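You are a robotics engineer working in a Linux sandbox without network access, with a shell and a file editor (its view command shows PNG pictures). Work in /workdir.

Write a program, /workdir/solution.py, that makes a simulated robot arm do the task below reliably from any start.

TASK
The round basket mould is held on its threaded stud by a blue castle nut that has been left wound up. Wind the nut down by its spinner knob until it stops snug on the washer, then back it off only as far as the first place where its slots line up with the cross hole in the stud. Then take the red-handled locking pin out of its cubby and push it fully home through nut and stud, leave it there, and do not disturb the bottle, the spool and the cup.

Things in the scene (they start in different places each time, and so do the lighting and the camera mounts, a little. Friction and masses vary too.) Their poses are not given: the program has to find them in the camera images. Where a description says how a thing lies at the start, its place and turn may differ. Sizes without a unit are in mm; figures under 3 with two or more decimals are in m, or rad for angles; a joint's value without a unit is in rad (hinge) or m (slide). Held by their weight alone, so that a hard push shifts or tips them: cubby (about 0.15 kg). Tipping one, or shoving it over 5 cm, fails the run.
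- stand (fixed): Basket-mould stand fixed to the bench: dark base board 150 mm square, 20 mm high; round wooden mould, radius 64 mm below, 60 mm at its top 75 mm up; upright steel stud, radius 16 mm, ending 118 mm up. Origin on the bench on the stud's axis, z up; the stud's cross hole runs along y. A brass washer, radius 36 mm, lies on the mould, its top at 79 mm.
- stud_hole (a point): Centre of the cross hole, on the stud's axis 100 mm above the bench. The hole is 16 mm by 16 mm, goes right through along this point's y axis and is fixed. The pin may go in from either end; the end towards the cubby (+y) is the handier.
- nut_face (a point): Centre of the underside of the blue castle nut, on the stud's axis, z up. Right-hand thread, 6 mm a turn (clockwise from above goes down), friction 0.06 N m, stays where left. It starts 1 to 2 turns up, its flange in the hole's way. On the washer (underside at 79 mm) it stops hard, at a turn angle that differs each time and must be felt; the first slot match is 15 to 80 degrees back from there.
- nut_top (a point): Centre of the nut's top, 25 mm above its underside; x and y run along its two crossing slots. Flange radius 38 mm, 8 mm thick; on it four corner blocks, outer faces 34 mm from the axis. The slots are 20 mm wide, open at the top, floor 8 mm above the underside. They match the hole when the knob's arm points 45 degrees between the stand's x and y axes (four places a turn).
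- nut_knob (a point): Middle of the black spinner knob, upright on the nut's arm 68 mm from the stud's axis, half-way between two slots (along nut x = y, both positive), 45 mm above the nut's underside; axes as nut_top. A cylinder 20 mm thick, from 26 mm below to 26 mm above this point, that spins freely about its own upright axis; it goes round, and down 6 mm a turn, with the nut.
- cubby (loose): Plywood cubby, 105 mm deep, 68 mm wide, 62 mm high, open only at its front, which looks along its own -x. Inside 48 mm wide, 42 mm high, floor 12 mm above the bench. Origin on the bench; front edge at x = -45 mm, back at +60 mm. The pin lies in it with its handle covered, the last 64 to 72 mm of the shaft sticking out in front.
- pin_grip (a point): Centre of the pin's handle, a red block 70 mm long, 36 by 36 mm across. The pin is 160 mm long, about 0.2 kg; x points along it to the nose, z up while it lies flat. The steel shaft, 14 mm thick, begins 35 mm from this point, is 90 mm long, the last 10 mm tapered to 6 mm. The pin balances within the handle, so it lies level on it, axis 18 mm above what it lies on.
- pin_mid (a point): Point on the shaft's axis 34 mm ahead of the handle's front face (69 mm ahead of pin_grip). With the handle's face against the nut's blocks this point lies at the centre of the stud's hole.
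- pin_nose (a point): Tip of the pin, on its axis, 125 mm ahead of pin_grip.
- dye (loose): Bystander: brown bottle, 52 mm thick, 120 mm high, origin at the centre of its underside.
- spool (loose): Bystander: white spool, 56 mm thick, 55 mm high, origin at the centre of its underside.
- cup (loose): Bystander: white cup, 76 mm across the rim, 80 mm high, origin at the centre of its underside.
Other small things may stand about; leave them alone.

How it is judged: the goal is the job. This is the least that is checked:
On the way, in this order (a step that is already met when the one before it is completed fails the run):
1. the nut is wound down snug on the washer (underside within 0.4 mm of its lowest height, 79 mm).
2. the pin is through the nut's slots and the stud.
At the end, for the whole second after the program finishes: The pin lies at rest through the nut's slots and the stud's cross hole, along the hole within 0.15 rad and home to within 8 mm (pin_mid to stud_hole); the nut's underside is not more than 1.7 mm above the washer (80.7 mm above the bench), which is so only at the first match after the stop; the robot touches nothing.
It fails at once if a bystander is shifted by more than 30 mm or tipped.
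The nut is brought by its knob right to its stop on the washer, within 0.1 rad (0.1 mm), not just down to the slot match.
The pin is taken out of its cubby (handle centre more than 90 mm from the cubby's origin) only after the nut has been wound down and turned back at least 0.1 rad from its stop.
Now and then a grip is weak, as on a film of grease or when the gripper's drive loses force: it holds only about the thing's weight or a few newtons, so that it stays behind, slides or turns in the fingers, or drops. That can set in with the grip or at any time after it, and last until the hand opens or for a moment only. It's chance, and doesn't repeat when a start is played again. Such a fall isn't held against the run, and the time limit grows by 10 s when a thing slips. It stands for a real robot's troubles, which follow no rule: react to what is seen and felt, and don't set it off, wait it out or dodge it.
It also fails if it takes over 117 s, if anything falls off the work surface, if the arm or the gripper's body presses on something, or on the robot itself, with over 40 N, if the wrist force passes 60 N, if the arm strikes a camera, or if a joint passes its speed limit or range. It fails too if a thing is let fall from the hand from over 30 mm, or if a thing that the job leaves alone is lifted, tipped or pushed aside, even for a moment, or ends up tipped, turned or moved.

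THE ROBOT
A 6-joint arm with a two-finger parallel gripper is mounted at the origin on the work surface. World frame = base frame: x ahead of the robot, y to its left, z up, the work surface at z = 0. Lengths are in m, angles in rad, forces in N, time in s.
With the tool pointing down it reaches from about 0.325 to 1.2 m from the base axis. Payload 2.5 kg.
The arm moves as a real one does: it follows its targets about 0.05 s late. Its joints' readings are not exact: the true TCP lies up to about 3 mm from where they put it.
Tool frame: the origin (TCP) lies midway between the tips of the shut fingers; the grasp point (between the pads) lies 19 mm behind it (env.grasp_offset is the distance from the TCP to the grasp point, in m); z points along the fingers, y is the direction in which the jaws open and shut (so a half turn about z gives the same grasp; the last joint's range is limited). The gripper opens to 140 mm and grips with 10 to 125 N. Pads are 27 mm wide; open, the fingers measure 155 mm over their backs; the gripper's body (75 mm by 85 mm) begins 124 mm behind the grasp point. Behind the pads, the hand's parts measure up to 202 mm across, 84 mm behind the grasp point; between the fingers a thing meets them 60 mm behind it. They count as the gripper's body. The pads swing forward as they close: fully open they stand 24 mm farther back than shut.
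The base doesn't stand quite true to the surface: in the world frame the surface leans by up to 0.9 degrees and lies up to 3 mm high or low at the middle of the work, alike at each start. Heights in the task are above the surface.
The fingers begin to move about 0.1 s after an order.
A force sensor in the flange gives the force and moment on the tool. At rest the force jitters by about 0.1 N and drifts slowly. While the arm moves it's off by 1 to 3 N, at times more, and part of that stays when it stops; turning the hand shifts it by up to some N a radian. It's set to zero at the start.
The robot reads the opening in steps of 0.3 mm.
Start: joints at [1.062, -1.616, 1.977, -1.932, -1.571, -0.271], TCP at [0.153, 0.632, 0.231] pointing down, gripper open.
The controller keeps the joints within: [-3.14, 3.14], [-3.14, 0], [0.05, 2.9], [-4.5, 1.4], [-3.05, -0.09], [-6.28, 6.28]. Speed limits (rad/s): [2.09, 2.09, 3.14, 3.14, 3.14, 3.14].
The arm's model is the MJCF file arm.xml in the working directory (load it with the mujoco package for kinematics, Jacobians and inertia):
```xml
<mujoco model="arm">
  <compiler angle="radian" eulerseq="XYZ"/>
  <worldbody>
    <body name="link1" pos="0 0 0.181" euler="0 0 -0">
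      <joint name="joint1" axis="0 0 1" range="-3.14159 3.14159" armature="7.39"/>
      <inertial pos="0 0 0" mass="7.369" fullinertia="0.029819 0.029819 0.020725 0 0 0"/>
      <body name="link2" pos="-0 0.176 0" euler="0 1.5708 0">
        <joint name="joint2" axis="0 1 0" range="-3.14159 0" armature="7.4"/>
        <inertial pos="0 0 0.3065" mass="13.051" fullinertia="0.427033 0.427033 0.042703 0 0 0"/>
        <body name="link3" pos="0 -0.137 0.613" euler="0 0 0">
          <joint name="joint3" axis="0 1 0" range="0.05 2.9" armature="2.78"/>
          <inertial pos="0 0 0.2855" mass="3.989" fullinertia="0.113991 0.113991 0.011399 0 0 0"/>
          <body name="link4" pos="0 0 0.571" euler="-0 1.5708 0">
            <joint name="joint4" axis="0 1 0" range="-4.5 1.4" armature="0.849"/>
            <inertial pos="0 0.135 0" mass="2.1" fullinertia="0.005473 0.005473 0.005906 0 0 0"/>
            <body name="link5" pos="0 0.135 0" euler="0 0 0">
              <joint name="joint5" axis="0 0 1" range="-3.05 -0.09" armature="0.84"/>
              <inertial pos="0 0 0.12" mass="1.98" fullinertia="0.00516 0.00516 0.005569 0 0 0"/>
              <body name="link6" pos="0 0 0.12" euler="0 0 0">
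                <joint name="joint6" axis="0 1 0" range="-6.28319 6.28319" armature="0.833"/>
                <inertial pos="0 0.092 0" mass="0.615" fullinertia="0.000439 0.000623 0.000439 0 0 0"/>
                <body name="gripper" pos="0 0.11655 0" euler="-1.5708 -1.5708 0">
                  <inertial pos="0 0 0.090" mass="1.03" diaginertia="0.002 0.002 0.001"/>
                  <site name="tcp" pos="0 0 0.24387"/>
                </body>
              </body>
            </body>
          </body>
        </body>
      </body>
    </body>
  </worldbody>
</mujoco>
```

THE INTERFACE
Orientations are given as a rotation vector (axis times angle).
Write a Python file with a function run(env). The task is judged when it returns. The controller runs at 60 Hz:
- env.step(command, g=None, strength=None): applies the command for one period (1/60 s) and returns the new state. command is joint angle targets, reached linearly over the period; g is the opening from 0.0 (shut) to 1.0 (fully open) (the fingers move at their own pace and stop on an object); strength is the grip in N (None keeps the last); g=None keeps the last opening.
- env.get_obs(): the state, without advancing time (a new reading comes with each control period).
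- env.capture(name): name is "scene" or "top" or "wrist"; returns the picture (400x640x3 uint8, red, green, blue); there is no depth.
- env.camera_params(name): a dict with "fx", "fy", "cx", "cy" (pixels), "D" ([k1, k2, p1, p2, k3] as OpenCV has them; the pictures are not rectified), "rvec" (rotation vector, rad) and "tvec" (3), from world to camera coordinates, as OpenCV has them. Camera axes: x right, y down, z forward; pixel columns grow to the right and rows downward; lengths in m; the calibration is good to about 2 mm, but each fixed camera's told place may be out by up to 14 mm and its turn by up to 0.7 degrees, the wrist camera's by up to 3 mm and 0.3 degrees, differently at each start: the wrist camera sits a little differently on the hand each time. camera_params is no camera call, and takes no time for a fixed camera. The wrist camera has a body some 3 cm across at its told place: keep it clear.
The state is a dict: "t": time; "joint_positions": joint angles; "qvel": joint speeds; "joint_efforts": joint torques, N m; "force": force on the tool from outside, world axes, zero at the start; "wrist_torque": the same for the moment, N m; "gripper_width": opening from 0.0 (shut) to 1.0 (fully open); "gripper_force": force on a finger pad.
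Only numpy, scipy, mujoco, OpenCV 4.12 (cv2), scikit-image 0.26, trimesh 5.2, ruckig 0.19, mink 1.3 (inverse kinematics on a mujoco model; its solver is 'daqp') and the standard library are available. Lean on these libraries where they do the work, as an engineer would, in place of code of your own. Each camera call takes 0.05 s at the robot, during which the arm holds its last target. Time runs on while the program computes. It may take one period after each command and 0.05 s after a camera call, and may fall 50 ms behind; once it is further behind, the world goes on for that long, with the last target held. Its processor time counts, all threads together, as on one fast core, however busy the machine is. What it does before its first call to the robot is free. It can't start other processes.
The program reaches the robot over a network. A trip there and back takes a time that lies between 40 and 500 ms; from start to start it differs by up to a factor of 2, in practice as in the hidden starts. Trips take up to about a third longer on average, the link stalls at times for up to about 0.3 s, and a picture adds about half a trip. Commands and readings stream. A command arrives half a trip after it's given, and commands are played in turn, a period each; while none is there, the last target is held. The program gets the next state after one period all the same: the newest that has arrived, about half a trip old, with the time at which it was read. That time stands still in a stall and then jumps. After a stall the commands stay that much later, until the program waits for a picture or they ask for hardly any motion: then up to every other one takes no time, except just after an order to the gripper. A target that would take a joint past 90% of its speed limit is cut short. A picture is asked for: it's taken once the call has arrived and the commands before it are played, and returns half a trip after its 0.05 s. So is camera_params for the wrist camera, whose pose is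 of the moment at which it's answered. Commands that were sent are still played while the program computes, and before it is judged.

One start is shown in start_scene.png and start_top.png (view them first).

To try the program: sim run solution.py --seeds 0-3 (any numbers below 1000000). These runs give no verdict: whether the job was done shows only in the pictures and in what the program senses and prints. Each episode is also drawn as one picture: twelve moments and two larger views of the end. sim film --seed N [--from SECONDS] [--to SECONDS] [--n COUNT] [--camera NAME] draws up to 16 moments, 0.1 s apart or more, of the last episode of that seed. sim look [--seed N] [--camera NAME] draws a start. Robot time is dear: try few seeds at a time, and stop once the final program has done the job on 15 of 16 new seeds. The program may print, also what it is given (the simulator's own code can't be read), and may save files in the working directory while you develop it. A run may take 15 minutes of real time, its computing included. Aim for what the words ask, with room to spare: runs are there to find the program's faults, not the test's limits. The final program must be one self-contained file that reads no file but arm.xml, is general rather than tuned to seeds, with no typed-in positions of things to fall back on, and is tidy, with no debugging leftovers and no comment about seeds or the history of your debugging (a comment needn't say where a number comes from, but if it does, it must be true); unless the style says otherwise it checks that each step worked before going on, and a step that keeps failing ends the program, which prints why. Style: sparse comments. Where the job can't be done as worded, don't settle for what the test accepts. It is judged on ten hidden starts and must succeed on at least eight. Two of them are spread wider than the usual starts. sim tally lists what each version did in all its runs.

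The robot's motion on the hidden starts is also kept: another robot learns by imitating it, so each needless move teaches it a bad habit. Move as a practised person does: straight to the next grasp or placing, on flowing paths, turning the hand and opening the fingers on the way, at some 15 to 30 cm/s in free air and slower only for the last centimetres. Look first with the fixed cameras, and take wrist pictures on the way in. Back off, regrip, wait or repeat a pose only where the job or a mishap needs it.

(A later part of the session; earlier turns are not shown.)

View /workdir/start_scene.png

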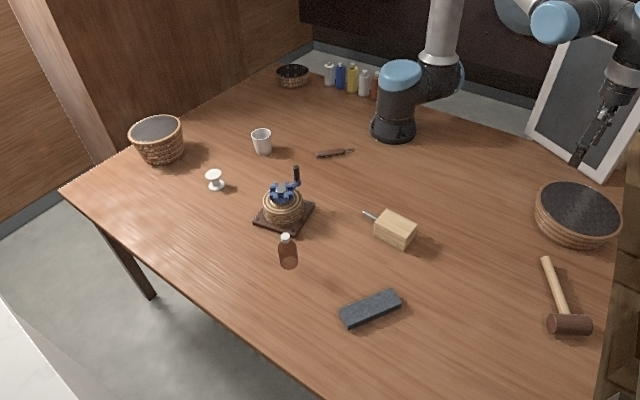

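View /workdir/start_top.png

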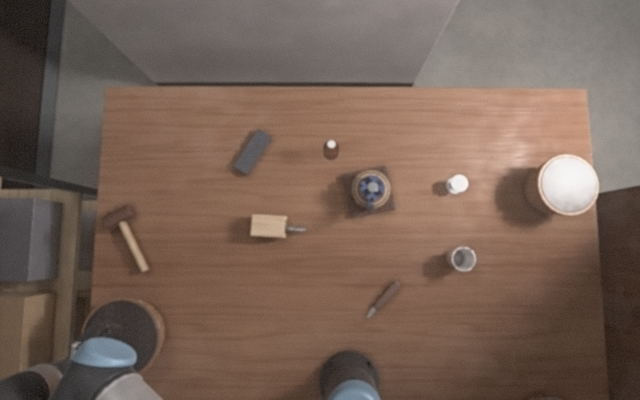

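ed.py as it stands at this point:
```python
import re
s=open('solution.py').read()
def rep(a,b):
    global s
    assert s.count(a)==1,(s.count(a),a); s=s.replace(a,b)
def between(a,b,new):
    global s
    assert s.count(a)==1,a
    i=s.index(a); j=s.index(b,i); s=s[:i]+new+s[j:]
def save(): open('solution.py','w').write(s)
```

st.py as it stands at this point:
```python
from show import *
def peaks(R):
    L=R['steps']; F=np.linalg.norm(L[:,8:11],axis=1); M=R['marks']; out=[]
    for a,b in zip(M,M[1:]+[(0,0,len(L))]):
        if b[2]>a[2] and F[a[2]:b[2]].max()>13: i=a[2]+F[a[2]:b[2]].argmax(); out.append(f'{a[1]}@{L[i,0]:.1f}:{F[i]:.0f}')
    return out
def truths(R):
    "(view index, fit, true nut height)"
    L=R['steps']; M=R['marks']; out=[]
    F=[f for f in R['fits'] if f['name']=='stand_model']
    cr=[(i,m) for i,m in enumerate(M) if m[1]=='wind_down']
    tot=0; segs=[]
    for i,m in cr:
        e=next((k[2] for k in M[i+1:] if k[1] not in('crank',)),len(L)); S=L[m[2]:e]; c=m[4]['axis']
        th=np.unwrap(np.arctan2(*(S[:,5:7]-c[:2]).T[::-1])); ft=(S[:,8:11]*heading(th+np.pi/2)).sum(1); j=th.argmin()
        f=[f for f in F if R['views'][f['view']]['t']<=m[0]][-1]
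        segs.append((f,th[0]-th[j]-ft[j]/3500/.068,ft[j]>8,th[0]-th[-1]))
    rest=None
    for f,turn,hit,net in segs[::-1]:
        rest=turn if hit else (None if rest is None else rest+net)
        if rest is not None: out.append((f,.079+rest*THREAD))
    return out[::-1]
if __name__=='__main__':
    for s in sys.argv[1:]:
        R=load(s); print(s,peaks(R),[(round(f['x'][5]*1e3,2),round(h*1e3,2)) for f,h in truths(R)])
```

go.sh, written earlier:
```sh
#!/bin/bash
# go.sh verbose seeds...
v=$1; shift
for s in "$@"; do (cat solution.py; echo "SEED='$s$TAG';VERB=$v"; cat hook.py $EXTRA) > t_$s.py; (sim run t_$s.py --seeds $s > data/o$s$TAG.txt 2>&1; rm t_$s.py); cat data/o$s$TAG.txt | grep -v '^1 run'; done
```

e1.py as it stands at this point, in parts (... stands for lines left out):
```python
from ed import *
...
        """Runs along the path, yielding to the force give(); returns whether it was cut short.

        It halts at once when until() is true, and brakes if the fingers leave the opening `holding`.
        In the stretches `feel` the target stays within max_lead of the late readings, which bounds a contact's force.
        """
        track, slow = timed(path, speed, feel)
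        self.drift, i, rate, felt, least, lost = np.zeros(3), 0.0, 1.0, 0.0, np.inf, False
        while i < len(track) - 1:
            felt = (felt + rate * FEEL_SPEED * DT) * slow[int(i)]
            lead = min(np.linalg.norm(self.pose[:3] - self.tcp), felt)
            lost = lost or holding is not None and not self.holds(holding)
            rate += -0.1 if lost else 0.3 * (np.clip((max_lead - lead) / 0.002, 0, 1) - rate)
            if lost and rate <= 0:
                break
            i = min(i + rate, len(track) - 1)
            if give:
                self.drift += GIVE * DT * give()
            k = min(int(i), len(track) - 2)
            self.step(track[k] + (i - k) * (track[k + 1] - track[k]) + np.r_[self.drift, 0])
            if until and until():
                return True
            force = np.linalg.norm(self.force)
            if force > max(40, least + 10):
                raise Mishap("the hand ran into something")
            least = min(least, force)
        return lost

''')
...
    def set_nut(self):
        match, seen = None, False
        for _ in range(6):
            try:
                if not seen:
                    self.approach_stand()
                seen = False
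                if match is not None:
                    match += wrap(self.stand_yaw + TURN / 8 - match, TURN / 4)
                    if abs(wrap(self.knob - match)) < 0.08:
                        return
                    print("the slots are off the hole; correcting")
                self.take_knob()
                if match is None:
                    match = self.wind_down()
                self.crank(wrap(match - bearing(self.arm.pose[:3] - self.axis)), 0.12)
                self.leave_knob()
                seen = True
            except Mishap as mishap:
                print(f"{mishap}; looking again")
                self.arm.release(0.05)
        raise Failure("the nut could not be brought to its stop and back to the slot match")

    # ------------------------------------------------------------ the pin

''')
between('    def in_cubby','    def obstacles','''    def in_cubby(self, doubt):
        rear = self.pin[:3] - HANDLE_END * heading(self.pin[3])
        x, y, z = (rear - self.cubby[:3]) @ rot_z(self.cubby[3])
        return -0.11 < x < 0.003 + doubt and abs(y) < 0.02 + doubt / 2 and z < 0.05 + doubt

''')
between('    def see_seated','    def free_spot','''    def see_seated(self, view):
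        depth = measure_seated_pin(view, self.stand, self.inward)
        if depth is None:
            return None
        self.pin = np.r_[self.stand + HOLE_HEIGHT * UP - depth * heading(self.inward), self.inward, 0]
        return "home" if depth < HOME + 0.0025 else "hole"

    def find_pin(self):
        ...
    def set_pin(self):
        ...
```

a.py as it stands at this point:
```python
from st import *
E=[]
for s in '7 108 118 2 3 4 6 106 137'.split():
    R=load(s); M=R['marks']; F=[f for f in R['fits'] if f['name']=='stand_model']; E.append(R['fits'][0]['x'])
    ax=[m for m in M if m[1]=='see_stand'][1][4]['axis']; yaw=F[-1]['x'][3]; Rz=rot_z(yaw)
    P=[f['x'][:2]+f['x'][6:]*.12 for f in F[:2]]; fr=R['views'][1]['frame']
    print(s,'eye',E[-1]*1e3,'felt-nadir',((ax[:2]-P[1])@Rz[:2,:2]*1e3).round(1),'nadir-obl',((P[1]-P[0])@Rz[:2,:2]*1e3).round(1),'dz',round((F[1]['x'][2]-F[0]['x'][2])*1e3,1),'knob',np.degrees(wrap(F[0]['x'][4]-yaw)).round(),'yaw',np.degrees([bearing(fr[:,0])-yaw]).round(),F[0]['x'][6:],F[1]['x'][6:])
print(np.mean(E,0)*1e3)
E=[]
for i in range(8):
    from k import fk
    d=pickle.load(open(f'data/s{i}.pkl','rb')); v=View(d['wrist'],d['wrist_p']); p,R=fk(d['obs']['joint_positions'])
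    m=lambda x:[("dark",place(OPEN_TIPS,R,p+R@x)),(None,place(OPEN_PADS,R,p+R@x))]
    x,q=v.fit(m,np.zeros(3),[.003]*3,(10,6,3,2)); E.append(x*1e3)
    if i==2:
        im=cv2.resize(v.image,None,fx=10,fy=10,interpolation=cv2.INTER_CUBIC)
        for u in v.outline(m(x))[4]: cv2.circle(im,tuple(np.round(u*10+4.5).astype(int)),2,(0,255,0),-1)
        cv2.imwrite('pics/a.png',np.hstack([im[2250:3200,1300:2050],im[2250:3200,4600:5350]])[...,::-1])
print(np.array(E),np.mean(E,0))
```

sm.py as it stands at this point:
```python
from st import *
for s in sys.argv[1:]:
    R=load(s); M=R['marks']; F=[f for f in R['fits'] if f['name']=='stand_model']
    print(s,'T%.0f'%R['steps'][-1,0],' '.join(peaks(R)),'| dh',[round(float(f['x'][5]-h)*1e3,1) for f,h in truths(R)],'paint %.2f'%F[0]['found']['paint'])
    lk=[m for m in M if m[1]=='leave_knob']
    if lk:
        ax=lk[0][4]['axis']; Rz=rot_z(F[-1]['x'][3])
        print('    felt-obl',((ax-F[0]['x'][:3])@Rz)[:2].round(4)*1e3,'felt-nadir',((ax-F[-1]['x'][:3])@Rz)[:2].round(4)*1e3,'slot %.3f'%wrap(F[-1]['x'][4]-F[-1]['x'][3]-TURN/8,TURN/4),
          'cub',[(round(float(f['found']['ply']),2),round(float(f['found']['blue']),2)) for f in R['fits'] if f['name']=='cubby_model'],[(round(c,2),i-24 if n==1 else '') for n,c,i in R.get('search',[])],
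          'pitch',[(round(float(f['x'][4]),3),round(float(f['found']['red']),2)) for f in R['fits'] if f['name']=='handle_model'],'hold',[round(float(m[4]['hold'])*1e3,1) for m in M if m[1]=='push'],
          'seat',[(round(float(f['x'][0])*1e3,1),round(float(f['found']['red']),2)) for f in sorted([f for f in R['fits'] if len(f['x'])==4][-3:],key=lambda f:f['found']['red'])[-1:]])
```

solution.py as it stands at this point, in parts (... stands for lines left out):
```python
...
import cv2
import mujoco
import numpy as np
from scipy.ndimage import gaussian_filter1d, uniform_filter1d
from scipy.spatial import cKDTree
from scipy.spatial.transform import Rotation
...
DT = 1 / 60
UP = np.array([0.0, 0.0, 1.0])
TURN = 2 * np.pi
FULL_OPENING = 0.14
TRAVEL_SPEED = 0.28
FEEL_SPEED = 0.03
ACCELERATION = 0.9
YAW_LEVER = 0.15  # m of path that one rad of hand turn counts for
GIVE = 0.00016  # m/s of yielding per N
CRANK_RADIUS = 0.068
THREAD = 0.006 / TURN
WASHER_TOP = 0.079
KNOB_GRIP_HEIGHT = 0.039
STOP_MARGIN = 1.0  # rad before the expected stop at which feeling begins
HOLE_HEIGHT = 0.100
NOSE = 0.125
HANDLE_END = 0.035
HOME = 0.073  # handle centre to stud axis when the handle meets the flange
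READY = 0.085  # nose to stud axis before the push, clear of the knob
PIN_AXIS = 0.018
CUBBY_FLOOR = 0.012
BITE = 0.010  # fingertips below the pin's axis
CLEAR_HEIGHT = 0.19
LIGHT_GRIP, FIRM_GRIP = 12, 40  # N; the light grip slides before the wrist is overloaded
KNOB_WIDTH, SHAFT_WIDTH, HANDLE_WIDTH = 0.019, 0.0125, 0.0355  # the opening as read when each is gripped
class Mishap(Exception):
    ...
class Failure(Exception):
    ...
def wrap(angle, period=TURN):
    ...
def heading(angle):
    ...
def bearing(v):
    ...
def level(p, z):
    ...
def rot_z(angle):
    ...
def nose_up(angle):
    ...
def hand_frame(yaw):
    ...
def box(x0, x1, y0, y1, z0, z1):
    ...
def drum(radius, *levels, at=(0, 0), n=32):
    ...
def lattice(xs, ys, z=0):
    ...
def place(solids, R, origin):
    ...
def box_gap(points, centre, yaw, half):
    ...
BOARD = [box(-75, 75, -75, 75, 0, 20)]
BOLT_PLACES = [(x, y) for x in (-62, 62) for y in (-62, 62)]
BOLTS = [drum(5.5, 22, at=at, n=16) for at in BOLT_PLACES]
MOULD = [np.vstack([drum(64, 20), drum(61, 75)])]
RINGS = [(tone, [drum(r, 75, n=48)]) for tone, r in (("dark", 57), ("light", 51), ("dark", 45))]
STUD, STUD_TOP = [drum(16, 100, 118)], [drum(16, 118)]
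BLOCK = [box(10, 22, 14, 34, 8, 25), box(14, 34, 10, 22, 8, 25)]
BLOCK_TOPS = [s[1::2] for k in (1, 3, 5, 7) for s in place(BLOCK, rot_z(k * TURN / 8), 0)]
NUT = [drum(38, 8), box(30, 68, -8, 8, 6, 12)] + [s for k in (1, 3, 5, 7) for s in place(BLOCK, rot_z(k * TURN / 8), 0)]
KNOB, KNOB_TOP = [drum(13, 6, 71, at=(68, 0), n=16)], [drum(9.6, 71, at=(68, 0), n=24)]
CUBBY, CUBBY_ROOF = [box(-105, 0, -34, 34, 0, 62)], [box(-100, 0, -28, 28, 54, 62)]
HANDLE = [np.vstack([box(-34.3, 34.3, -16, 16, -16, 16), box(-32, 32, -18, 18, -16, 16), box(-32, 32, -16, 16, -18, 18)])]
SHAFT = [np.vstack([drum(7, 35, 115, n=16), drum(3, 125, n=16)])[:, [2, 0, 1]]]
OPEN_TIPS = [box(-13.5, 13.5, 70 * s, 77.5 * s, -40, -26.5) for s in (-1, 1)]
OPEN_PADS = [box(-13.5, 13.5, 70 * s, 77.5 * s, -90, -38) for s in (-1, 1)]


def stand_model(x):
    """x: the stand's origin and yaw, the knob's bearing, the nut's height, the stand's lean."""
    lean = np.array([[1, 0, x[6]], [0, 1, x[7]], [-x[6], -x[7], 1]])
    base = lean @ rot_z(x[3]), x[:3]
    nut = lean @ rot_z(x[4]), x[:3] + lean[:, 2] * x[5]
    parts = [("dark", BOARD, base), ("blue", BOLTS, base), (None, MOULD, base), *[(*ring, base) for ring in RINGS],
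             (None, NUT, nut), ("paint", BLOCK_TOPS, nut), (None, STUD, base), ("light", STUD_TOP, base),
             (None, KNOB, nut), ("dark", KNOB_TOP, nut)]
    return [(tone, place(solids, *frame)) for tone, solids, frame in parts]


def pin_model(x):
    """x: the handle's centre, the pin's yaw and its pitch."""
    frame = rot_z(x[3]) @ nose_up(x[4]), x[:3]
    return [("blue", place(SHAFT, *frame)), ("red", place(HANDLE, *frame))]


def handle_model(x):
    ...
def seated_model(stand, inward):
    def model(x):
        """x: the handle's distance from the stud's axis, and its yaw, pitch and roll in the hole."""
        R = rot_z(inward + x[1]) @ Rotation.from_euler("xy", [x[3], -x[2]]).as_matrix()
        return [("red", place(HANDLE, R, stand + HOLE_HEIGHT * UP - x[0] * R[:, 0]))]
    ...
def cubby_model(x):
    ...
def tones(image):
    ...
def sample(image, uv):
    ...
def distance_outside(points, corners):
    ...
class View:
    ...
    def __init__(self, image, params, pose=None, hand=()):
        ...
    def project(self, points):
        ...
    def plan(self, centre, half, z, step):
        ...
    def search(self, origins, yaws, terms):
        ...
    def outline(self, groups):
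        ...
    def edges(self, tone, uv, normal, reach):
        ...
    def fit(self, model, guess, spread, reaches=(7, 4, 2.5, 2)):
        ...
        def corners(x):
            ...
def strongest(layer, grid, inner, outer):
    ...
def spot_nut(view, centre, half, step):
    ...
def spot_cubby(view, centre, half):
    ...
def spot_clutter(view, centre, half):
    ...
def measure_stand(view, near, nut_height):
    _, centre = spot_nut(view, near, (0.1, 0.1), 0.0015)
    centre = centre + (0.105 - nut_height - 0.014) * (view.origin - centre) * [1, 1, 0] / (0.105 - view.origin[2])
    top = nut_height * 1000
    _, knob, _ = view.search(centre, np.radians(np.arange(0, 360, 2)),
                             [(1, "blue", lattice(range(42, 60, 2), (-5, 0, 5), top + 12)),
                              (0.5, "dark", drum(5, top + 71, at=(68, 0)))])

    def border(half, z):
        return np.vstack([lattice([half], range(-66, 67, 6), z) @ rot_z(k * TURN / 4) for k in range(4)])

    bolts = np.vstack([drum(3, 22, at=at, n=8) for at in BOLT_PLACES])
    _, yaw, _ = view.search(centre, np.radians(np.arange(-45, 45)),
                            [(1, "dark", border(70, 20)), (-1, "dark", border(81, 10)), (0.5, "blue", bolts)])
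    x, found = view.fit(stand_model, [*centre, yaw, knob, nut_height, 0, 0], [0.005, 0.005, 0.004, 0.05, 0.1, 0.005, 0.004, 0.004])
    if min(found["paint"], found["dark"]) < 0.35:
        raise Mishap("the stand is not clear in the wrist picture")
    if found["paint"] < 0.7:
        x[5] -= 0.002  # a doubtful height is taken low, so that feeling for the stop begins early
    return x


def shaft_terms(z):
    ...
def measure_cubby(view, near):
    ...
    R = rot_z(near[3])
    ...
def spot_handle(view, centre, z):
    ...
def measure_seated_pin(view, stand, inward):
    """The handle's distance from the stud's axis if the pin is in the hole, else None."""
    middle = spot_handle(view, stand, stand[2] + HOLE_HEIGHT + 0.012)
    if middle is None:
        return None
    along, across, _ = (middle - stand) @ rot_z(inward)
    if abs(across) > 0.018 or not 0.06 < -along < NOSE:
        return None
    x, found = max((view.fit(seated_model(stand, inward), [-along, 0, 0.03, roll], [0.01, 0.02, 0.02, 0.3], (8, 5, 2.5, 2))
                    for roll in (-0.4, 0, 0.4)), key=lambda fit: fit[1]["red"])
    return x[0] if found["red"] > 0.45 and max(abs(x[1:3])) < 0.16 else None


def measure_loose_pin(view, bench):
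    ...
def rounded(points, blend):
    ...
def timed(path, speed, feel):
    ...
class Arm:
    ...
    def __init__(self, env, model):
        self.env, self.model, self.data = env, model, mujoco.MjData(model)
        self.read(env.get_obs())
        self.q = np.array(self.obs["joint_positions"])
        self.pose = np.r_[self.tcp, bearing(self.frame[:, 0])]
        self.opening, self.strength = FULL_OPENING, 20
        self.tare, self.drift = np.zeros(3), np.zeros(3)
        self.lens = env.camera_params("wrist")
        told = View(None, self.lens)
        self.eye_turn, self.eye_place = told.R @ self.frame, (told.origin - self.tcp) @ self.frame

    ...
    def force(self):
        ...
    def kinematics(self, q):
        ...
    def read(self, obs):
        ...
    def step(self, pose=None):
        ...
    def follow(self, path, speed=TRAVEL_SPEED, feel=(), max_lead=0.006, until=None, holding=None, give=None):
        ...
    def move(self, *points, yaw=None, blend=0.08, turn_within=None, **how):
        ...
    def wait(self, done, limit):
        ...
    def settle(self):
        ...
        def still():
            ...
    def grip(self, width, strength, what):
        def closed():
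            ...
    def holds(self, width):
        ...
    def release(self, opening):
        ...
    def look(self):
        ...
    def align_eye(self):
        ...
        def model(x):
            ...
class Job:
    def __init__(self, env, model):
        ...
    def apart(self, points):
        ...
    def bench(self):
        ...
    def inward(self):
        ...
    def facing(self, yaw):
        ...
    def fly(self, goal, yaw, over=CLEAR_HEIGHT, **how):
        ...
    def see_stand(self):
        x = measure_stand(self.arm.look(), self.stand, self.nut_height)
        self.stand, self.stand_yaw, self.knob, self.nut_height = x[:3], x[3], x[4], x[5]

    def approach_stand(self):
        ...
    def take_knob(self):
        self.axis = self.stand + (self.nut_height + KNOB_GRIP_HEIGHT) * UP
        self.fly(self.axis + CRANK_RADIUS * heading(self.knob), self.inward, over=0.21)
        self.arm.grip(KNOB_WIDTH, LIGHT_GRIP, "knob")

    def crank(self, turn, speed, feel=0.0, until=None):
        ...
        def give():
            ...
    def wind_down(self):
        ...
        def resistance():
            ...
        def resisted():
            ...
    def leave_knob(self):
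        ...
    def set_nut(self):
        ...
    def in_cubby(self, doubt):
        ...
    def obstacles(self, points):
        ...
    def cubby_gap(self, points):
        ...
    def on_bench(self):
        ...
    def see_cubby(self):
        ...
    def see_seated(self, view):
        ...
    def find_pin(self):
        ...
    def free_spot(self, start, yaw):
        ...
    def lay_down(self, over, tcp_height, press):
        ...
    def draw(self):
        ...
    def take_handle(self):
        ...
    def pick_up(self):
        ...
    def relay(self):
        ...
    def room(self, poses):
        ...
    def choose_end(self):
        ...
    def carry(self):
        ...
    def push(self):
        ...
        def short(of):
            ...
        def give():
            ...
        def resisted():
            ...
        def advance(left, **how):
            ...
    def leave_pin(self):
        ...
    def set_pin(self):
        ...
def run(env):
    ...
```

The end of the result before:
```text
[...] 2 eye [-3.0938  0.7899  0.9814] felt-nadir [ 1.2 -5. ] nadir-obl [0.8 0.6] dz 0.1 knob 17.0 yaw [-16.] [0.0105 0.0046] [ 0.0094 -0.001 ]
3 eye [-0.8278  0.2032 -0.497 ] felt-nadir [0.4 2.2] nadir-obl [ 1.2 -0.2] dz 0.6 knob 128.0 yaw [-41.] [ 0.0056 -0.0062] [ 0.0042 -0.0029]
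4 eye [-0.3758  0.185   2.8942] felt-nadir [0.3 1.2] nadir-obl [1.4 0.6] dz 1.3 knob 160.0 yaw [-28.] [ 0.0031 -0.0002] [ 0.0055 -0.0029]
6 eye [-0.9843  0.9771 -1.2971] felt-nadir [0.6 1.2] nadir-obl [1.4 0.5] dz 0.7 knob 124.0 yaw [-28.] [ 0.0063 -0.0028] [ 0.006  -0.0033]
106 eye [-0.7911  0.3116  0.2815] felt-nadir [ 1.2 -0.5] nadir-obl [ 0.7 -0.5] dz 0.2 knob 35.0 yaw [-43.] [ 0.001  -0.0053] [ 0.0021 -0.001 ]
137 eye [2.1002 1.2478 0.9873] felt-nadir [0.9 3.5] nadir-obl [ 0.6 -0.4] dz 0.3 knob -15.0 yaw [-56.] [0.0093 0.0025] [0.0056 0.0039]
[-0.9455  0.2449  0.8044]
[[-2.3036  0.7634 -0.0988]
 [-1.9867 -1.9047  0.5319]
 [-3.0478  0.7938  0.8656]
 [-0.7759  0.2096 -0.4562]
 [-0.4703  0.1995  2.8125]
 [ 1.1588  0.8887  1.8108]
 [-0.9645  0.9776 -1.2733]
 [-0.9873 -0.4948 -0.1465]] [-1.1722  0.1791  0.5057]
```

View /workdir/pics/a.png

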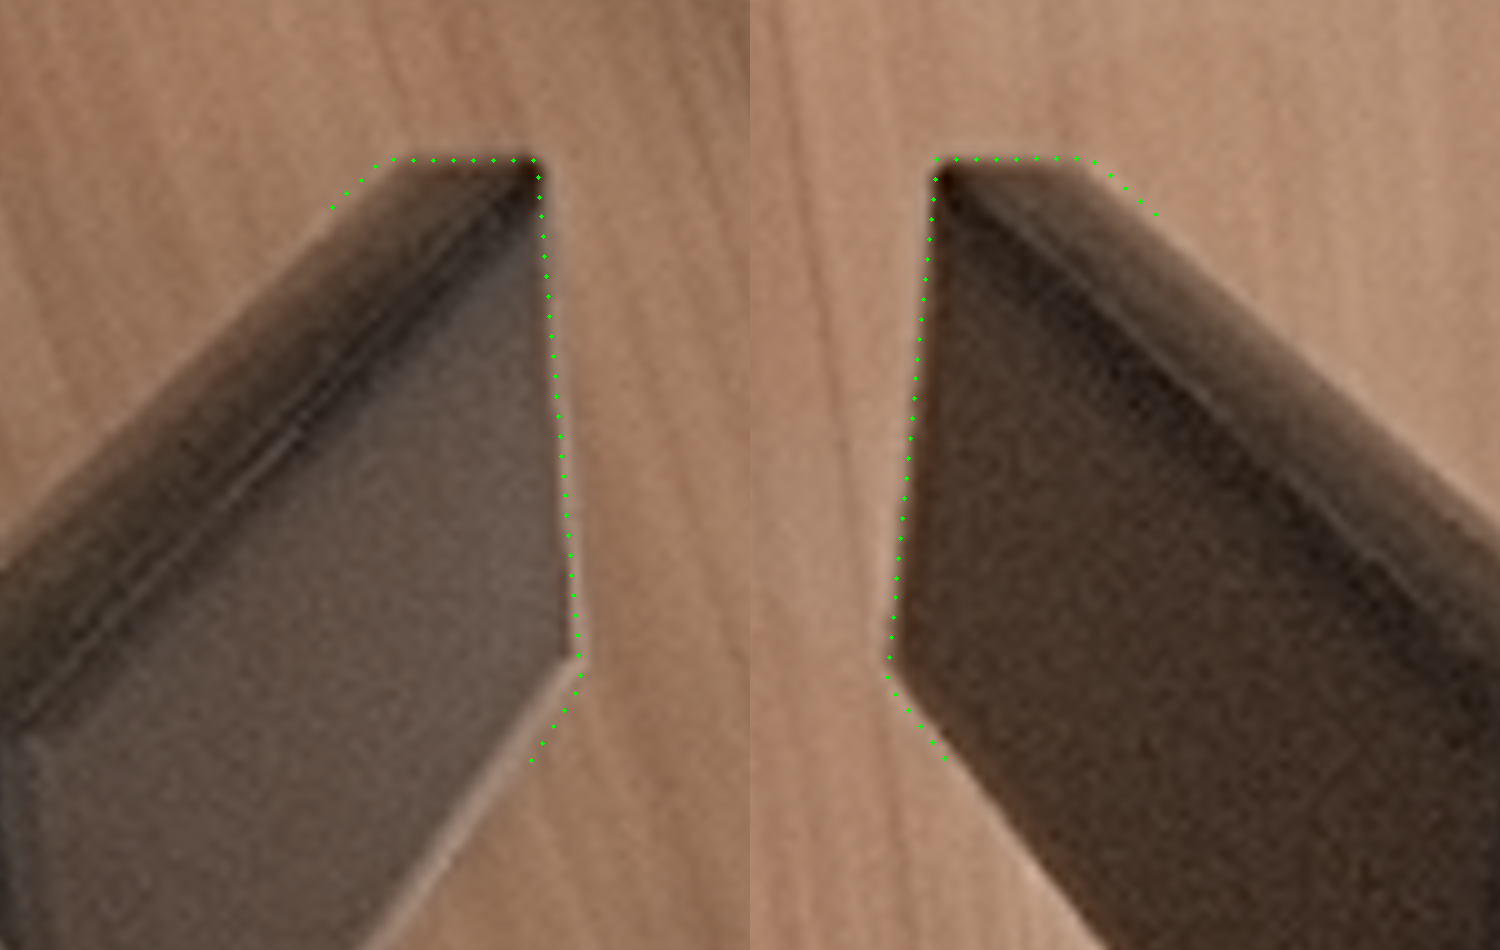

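```bash
cd /workdir; cat > e1.py <<'E'
from ed import *
rep('''            lost = lost or holding is not None and not self.holds(holding)
            rate += -0.1 if lost else 0.3 * (np.clip((max_lead - lead) / 0.002, 0, 1) - rate)
''','''            pace = min(0.8 * max_lead / (FEEL_SPEED * self.delay), 1) if slow[int(i)] else 1
            lost = lost or holding is not None and not self.holds(holding)
            rate += -0.1 if lost else 0.3 * (np.clip((max_lead - lead) / 0.0012, 0, pace) - rate)
''')
rep('''            if until and until():
                return True
            force''','''            sent.append(self.pose[:3])
            if np.linalg.norm(self.tcp - sent[0]) > 0.005:
                behind = np.linalg.norm(np.array(sent[:-60:-1]) - self.tcp, axis=1).argmin() + 1
                self.delay += 0.1 * (behind * DT - self.delay)
            if until and until():
                return True
            force''')
rep('''        while i < len(track) - 1:
''','''        sent = [self.pose[:3]]
        while i < len(track) - 1:
''')
rep('''        self.lens = env''','''        self.delay = 0.3  # s from a target to the reading that shows it; measured while moving
        self.lens = env''')
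rep('''        self.stand, self.stand_yaw, self.knob, self.nut_height = x[:3], x[3], x[4], x[5]''','''        self.stand, self.stand_yaw, self.knob, self.nut_height = upright(x), x[3], x[4], x[5]''')
rep('''def pin_model''','''def upright(x):
    """The origin of an upright stand whose stud's top is where the leaning one's is."""
    return x[:3] + 0.118 * level(x[6:], 0)


def pin_model''')
rep('''        self.axis = self.stand + (self.nut_height + KNOB_GRIP_HEIGHT) * UP
        self.fly(self.axis + CRANK_RADIUS * heading(self.knob), self.inward, over=0.21)
''','''        """Grips with the jaws well across the crank arm; closing along it would shove the knob off the pads' middle."""
        self.axis = self.stand + (self.nut_height + KNOB_GRIP_HEIGHT) * UP
        yaws = self.arm.pose[3] + np.radians(np.arange(-90, 40, 5))
        yaws = yaws[abs(np.cos(yaws - self.knob)) > 0.75]
        yaw = yaws[abs(yaws - self.arm.pose[3] + 0.2).argmin()]
        self.fly(self.axis + CRANK_RADIUS * heading(self.knob), yaw, over=0.21)
''')
rep('''        depth = measure_seated_pin(view, self.stand, self.inward)
''','''        x, found = view.fit(stand_model, [*self.stand, self.stand_yaw, self.knob, WASHER_TOP, 0, 0], STAND_SPREAD)
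        if found["paint"] > 0.5:
            self.stand = level(upright(x), self.bench)
        depth = measure_seated_pin(view, self.stand, self.inward)
''')
rep('[0.005, 0.005, 0.004, 0.05, 0.1, 0.005, 0.004, 0.004])','STAND_SPREAD)')
rep('''

def stand_model''','''STAND_SPREAD = [0.005, 0.005, 0.004, 0.05, 0.1, 0.005, 0.004, 0.004]


def stand_model''')
save()
E
python e1.py; cat > a.py <<'E'
from st import *
T=[]
for s in '7 108 118 2 3 4 6 106 137'.split():
    R=load(s); F=[f for f in R['fits'] if f['name']=='stand_model']; x0=F[-1]['x']; v=mkview(R['views'][-1])
    x,q=v.fit(stand_model,[*x0[:5],.079,0,0],STAND_SPREAD); st=level(upright(x),x0[2]); inw=x0[3]-np.pi/2
    fs=[v.fit(seated_model(st,inw),[.074,0,.03,r],[.01,.02,.02,.3],(8,5,2.5,2)) for r in (-.4,0,.4)]; y,q2=max(fs,key=lambda f:f[1]['red'])
    print(s,(upright(x)-upright(x0))*1e3,round(q['paint'],2),measure_seated_pin(v,st,inw),y,q2)
    if s in('3','2','7'):
        im=cv2.resize(v.image,None,fx=5,fy=5,interpolation=cv2.INTER_CUBIC)
        for u in v.outline(seated_model(st,inw)(y))[4]: cv2.circle(im,tuple(np.round(u*5+2).astype(int)),1,(0,255,0),-1)
        T.append(im[400:1450,1350:1950,::-1])
cv2.imwrite('pics/a.png',np.hstack(T))
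E
python a.py
```

View /workdir/pics/a.png

```text
7 [-0.2269  0.1089  0.3919] 0.95 0.07364664596884299 [ 0.0737  0.0299  0.0363 -0.0683] {'red': np.float64(0.6959459459459459)}
108 [-0.4251  0.3964  0.266 ] 0.88 0.07372755307934792 [0.0737 0.0143 0.0359 0.0179] {'red': np.float64(0.7534246575342466)}
118 [-0.1957  0.0545  0.2667] 0.96 0.07382554209197303 [0.0737 0.0219 0.0337 0.0868] {'red': np.float64(0.581081081081081)}
2 [-0.1807  0.2407  0.2196] 0.96 0.07222650720280407 [ 0.0724 -0.0008  0.0318  0.037 ] {'red': np.float64(0.5918367346938775)}
3 [-0.3593  0.2613  0.0758] 0.95 0.07281100699191359 [0.0737 0.0409 0.0377 0.1227] {'red': np.float64(0.7702702702702703)}
4 [-0.3794  0.2402 -0.0358] 0.93 0.07370991297031622 [0.0738 0.0401 0.0339 0.0361] {'red': np.float64(0.7959183673469388)}
6 [-0.2189  0.1298  0.6768] 0.93 0.07398776288639052 [0.074  0.0371 0.035  0.1077] {'red': np.float64(0.785234899328859)}
106 [-0.2967  0.2558  0.1749] 0.93 0.07354915466238232 [0.0736 0.0584 0.0346 0.1312] {'red': np.float64(0.8175675675675675)}
137 [-0.0955  0.3151  0.2181] 0.92 0.07357934086912911 [0.0736 0.013  0.0373 0.089 ] {'red': np.float64(0.8040540540540541)}
```

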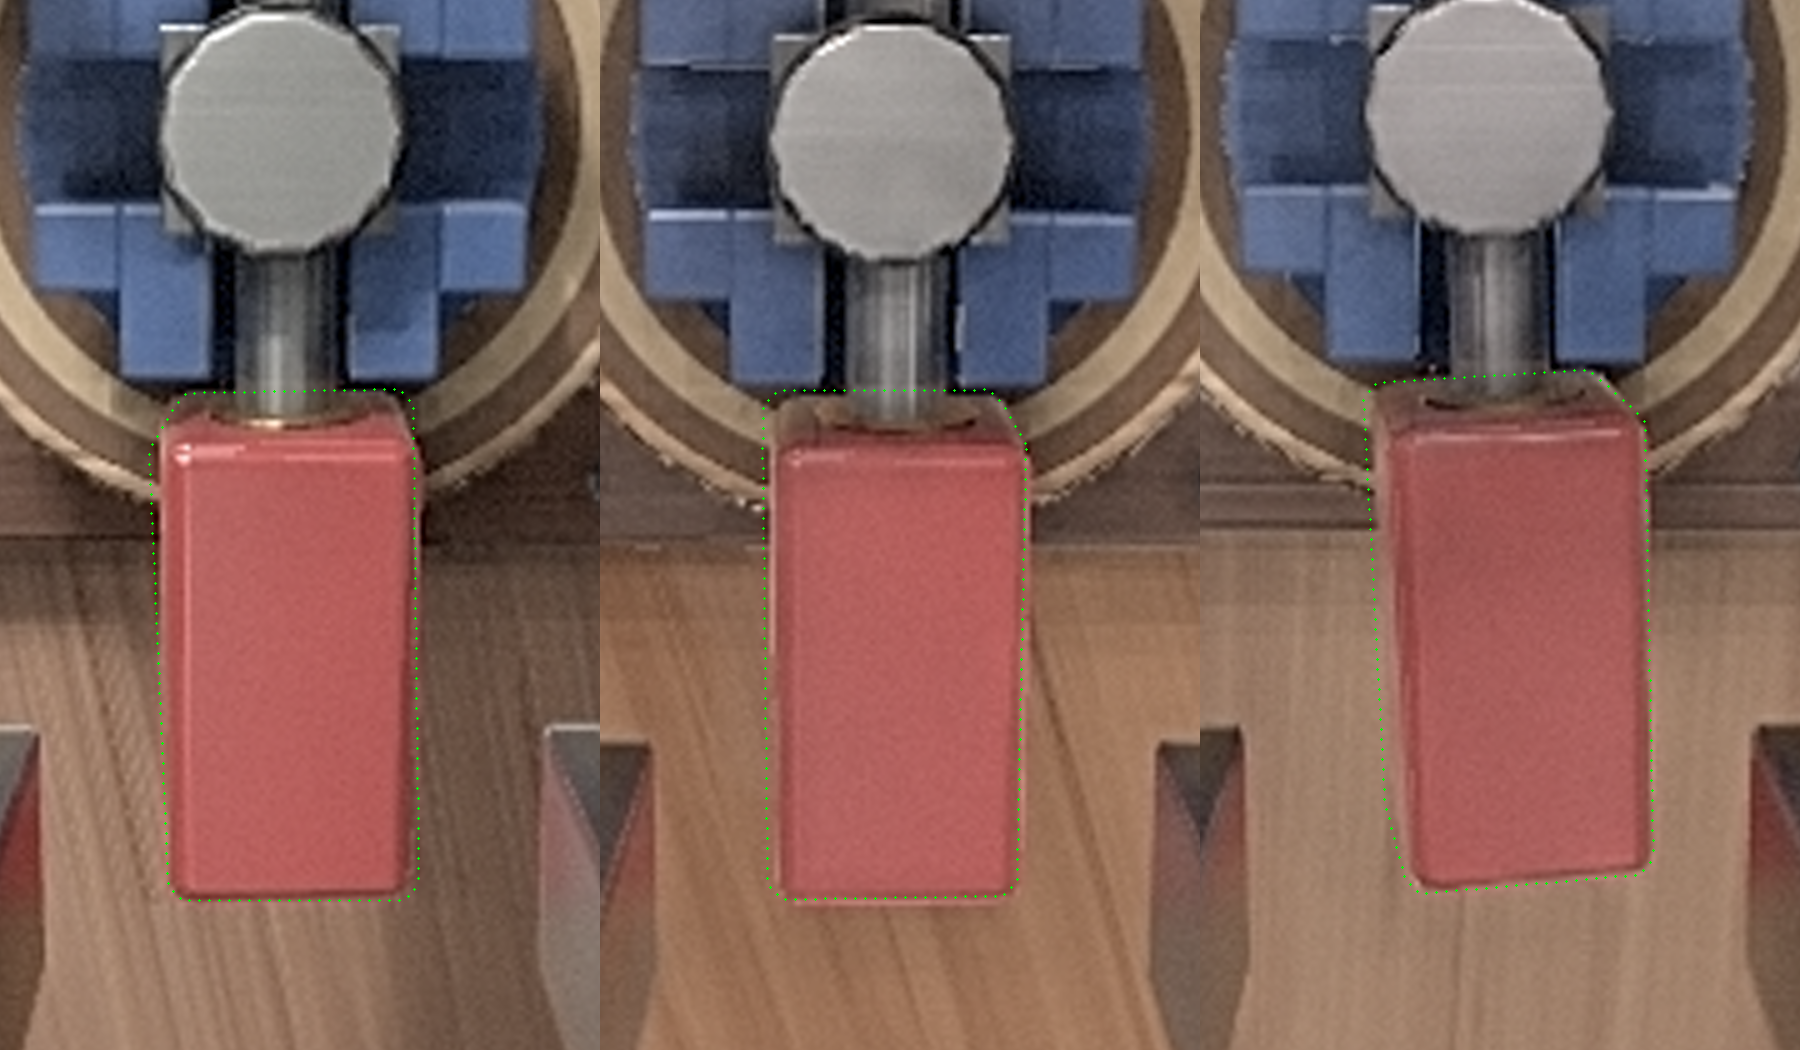

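```bash
cd /workdir; cat > e1.py <<'E'
from ed import *
rep('''and its yaw, pitch and roll in the hole."""''','''and the pin's yaw, pitch, roll and side play in the hole."""''')
rep('place(HANDLE, R, stand + HOLE_HEIGHT * UP - x[0] * R[:, 0])','place(HANDLE_TOP, R, stand + HOLE_HEIGHT * UP + R @ [-x[0], x[4], 0])')
rep('SHAFT = [','HANDLE_TOP = [box(-34.5, 34.5, -17.5, 17.5, 8, 17)]\nSHAFT = [')
rep('[-along, 0, 0.03, roll], [0.01, 0.02, 0.02, 0.3], (8, 5, 2.5, 2))','[-along, 0, 0.03, roll, 0], spread, (8, 5, 4, 2.5, 2))')
rep('''    x, found = max((view.fit(seated''','''    spread = [0.01, 0.03, 0.01, 0.3, 0.001]
    x, found = max((view.fit(seated''')
save()
E
python e1.py; cat > a.py <<'E'
from st import *
for s in '0old 1 7 108 118 2 3 4 6 106 137'.split():
    R=load(s); F=[f for f in R['fits'] if f['name']=='stand_model']; x0=F[-1]['x']; v=mkview(R['views'][6 if s=='0old' else -1])
    x,q=v.fit(stand_model,[*x0[:5],.079,0,0],STAND_SPREAD); st=level(upright(x),x0[2]); inw=x0[3]-np.pi/2
    fs=[v.fit(seated_model(st,inw),[.074,0,.03,r,0],[.01,.03,.01,.3,.001],(8,5,4,2.5,2)) for r in (-.4,0,.4)]; y,q2=max(fs,key=lambda f:f[1]['red'])
    print(s,measure_seated_pin(v,st,inw),y,q2)
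E
python a.py; sed -i "s/len(f\['x'\])==4/len(f['x'])==5 and f['name']=='model'/" sm.py
cat > x1.py <<'E'
# faults: the knob is lost mid-crank, the shaft is lost half-way out, the handle is let go half-way into the hole
FAULT=dict(knob=1,shaft=1,handle=1); _st=Arm.step; ST={}
def step(self,pose=None):
    m=LOG['marks'][-1] if LOG['marks'] else (0,'',0); n=len(LOG['steps'])-m[2]; j=CUR.get('job')
    if m[1]=='crank' and FAULT['knob'] and n==90: FAULT['knob']=0; self.opening=.045
    if m[1]=='draw' and FAULT['shaft'] and self.opening==0 and self.pose[2]<.04 and (self.pose[:3]-j.cubby[:3])@heading(j.cubby[3])>SHAFT_AT: FAULT['shaft']=0; self.opening=.03
    if m[1]=='push' and FAULT['handle'] and (j.stand-self.pose[:3])@heading(j.inward)<HANDLE_AT: FAULT['handle']=0; self.opening=.052
    _st(self,pose)
Arm.step=step
SHAFT_AT,HANDLE_AT=.075,.098
E
TAG=f EXTRA=x1.py ./go.sh 1 3 | grep -v 'see_\|wind\|fit model'; python st.py 3f
cat > x2.py <<'E'
def ce(self): self.end=-1
Job.choose_end=ce
E
TAG=f EXTRA=x2.py ./go.sh 0 0; python sm.py 0f
```

```text
0old 0.07382930262838204 [0.0738 0.0535 0.0328 0.2672 0.0002] {'red': np.float64(0.852112676056338)}
1 0.07262371908537149 [ 0.0727 -0.0025  0.0323  0.0643 -0.0004] {'red': np.float64(0.7959183673469388)}
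7 0.07290673839810725 [ 0.0729  0.0105  0.0311  0.0273 -0.0003] {'red': np.float64(0.7346938775510204)}
108 0.07285184067432877 [ 0.0728  0.0072  0.0314  0.0472 -0.0002] {'red': np.float64(0.7931034482758621)}
118 0.07312682106861992 [ 0.0731  0.0218  0.032   0.0811 -0.0003] {'red': np.float64(0.8424657534246576)}
2 0.07274179122955134 [ 0.0727 -0.0003  0.0344  0.0602 -0.0005] {'red': np.float64(0.8356164383561644)}
3 0.07291104388536918 [ 0.0729  0.0452  0.0322  0.1103 -0.    ] {'red': np.float64(0.831081081081081)}
4 0.07337405746329967 [ 0.0734  0.0251  0.0339  0.1424 -0.    ] {'red': np.float64(0.9041095890410958)}
6 0.07324951556197468 [0.0733 0.0389 0.0323 0.1133 0.    ] {'red': np.float64(0.8175675675675675)}
106 0.0728899939391507 [0.0729 0.0642 0.0314 0.1266 0.0001] {'red': np.float64(0.8231292517006803)}
137 0.07268657492832248 [ 0.0727  0.0124  0.0319  0.0741 -0.0003] {'red': np.float64(0.8231292517006803)}
seed 3: ran (61.68 s, 1.09 s of it while the program computed)
  peaks (forces smoothed over 0.04 s; joint_speed as a share of its limit): {'wrist_N': 21.82, 'joint_speed': 0.39}
  printed:
       fit <lambda> [0.4154 0.3134 4.5857] {'ply': 0.86}
    0.5 approach_stand
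       fit stand_model [ 0.5831 -0.0941  0.002   0.0486  2.279   0.0889  0.0056 -0.0062] {'dark': 0.86, 'blue': 0.73, 'light': 1.0, 'paint': 0.88}
    4.6 take_knob
    6.4 crank
    the knob slipped from the fingers; looking again
    8.4 approach_stand
       fit stand_model [ 0.5828 -0.0944  0.0014  0.0476  4.7246  0.0851  0.0065 -0.0058] {'dark': 0.84, 'blue': 0.79, 'light': 0.98, 'paint': 0.92}
    10.3 take_knob
    12.4 crank
    18.8 crank
    19.8 leave_knob
       fit stand_model [ 0.5845 -0.0946  0.0026  0.0475  5.5404  0.0786  0.0038 -0.0025] {'dark': 0.92, 'blue': 0.98, 'light': 0.99, 'paint': 0.89}
    22.0 find_pin
       fit cubby_model [ 0.4187  0.32    0.0026  4.5744  0.4248  0.3764  0.0326  4.5657 -0.    ] {'ply': 1.0, 'blue': 0.94, 'red': 0.0}
    24.1 draw
    the pin stayed behind; looking again
    26.5 find_pin
       fit stand_model [ 0.5849 -0.0949  0.0026  0.0475  5.5404  0.079   0.      0.    ] {'dark': 0.0, 'blue': 0.0, 'light': 0.0, 'paint': 0.0}
       fit pin_model [ 0.4101  0.2834  0.0361 -1.7095 -0.0791] {'blue': 0.2, 'red': 0.61}
       fit pin_model [ 0.4134  0.3064  0.0415 -1.6971 -0.1896] {'blue': 0.97, 'red': 0.63}
       fit pin_model [ 0.4119  0.2945  0.0445 -1.6995 -0.2062] {'blue': 1.0, 'red': 0.48}
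       fit cubby_model [ 0.4187  0.3203  0.0026  4.5737  0.415   0.3064  0.0326  4.5672 -0.0001] {'ply': 0.99, 'blue': 0.98, 'red': 0.7}
    30.1 draw
    the fingers missed the shaft; looking again
    31.5 find_pin
       fit stand_model [ 0.5849 -0.0949  0.0026  0.0475  5.5404  0.079   0.      0.    ] {'dark': 0.0, 'blue': 0.0, 'light': 0.0, 'paint': 0.0}
       fit pin_model [ 0.4143  0.3027  0.0108 -1.724  -0.077 ] {'blue': 0.97, 'red': 0.7}
       fit pin_model [ 0.4144  0.3028  0.017  -1.7244 -0.1177] {'blue': 0.99, 'red': 0.68}
       fit pin_model [ 0.4134  0.3029  0.0471 -1.7114 -0.2339] {'blue': 0.9, 'red': 0.65}
       fit cubby_model [ 0.4188  0.3203  0.0026  4.5736  0.4154  0.3062  0.0326  4.5653 -0.0001] {'ply': 0.99, 'blue': 0.98, 'red': 0.79}
    34.8 draw
    the fingers missed the shaft; looking again
    36.3 find_pin
       fit stand_model [ 0.5849 -0.0949  0.0026  0.0475  5.5404  0.079   0.      0.    ] {'dark': 0.0, 'blue': 0.0, 'light': 0.0, 'paint': 0.0}
       fit pin_model [ 0.4145  0.3028  0.0126 -1.7203 -0.0949] {'blue': 1.0, 'red': 0.7}
       fit pin_model [ 0.4145  0.3027  0.0187 -1.7204 -0.1195] {'blue': 1.0, 'red': 0.69}
       fit pin_model [ 0.4146  0.3027  0.025  -1.7205 -0.1485] {'blue': 1.0, 'red': 0.65}
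       fit cubby_model [ 0.4187  0.3203  0.0026  4.5736  0.4147  0.3067  0.0326  4.5764 -0.    ] {'ply': 0.99, 'blue': 0.96, 'red': 0.78}
    39.6 draw
    the fingers missed the shaft; looking again
    41.0 find_pin
       fit stand_model [ 0.5849 -0.0949  0.0026  0.0475  5.5404  0.079   0.      0.    ] {'dark': 0.0, 'blue': 0.0, 'light': 0.0, 'paint': 0.0}
       fit pin_model [ 0.4141  0.3025  0.0107 -1.7219 -0.0971] {'blue': 1.0, 'red': 0.71}
       fit pin_model [ 0.4142  0.3023  0.0175 -1.7219 -0.1259] {'blue': 1.0, 'red': 0.68}
       fit pin_model [ 0.4142  0.3023  0.0241 -1.7223 -0.1621] {'blue': 1.0, 'red': 0.63}
       fit cubby_model [ 0.4188  0.3203  0.0026  4.5745  0.4154  0.3061  0.0326  4.5642 -0.0001] {'ply': 0.99, 'blue': 0.98, 'red': 0.77}
    44.4 draw
    the fingers missed the shaft; looking again
    45.9 find_pin
       fit stand_model [ 0.5849 -0.0949  0.0026  0.0475  5.5404  0.079   0.      0.    ] {'dark': 0.0, 'blue': 0.0, 'light': 0.0, 'paint': 0.0}
       fit pin_model [ 0.4145  0.3029  0.013  -1.7214 -0.0946] {'blue': 0.99, 'red': 0.67}
       fit pin_model [ 0.4137  0.3033  0.0406 -1.7103 -0.2027] {'blue': 0.99, 'red': 0.59}
       fit pin_model [ 0.4137  0.3031  0.0464 -1.7104 -0.2288] {'blue': 0.99, 'red': 0.59}
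       fit cubby_model [ 0.4188  0.3203  0.0026  4.575   0.4155  0.3061  0.0326  4.5665 -0.0001] {'ply': 0.99, 'blue': 0.98, 'red': 0.74}
    49.2 draw
    the fingers missed the shaft; looking again
    50.6 find_pin
       fit stand_model [ 0.5849 -0.0949  0.0026  0.0475  5.5404  0.079   0.      0.    ] {'dark': 0.0, 'blue': 0.0, 'light': 0.0, 'paint': 0.0}
       fit pin_model [ 0.4147  0.3028  0.0117 -1.7209 -0.0836] {'blue': 0.99, 'red': 0.66}
       fit pin_model [ 0.4147  0.3027  0.0183 -1.7208 -0.1205] {'blue': 0.99, 'red': 0.64}
       fit pin_model [ 0.4138  0.3027  0.0464 -1.7099 -0.2324] {'blue': 0.9, 'red': 0.61}
       fit cubby_model [ 0.4189  0.3203  0.0026  4.5756  0.4155  0.3061  0.0326  4.5694 -0.0001] {'ply': 0.99, 'blue': 0.98, 'red': 0.76}
    54.0 draw
    the fingers missed the shaft; looking again
    55.4 find_pin
       fit stand_model [ 0.5849 -0.0949  0.0026  0.0475  5.5404  0.079   0.      0.    ] {'dark': 0.0, 'blue': 0.0, 'light': 0.0, 'paint': 0.0}
       fit pin_model [ 0.4148  0.3028  0.0119 -1.7211 -0.0831] {'blue': 1.0, 'red': 0.62}
       fit pin_model [ 0.4139  0.3032  0.0407 -1.7097 -0.1974] {'blue': 0.92, 'red': 0.59}
       fit pin_model [ 0.4139  0.303   0.0458 -1.71   -0.2213] {'blue': 0.92, 'red': 0.61}
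       fit cubby_model [ 0.419   0.3203  0.0026  4.5759  0.4157  0.306   0.0326  4.569  -0.0001] {'ply': 1.0, 'blue': 0.95, 'red': 0.77}
    58.7 draw
    the fingers missed the shaft; looking again
    stopped: the pin could not be pushed home
seed 3 drawn, picture: /workdir/pics/film_26_3.png
3f ['crank@18.8:23', 'crank@18.8:23'] [(np.float64(88.93), np.float64(89.15)), (np.float64(85.12), np.float64(85.31))]
seed 0: ran (35.64 s, 0.29 s of it while the program computed)
  peaks (forces smoothed over 0.04 s; joint_speed as a share of its limit): {'wrist_N': 21.53, 'joint_speed': 0.52}
  printed:
    done: the nut is at the first match after its stop and the pin is home
seed 0 drawn, picture: /workdir/pics/film_27_0.png
0f T34 crank@14.1:22 crank@14.1:22 carry@27.3:16 push@32.5:17 leave_pin@32.6:17 | dh [0.0] paint 0.83
    felt-obl [1.5 1. ] felt-nadir [0.8 1.4] slot 0.007 cub [(1.0, 0.69)] [(0.14, ''), (0.14, 0)] pitch [(0.006, 0.85)] hold [-0.2] seat [(68.4, 0.72)]
```

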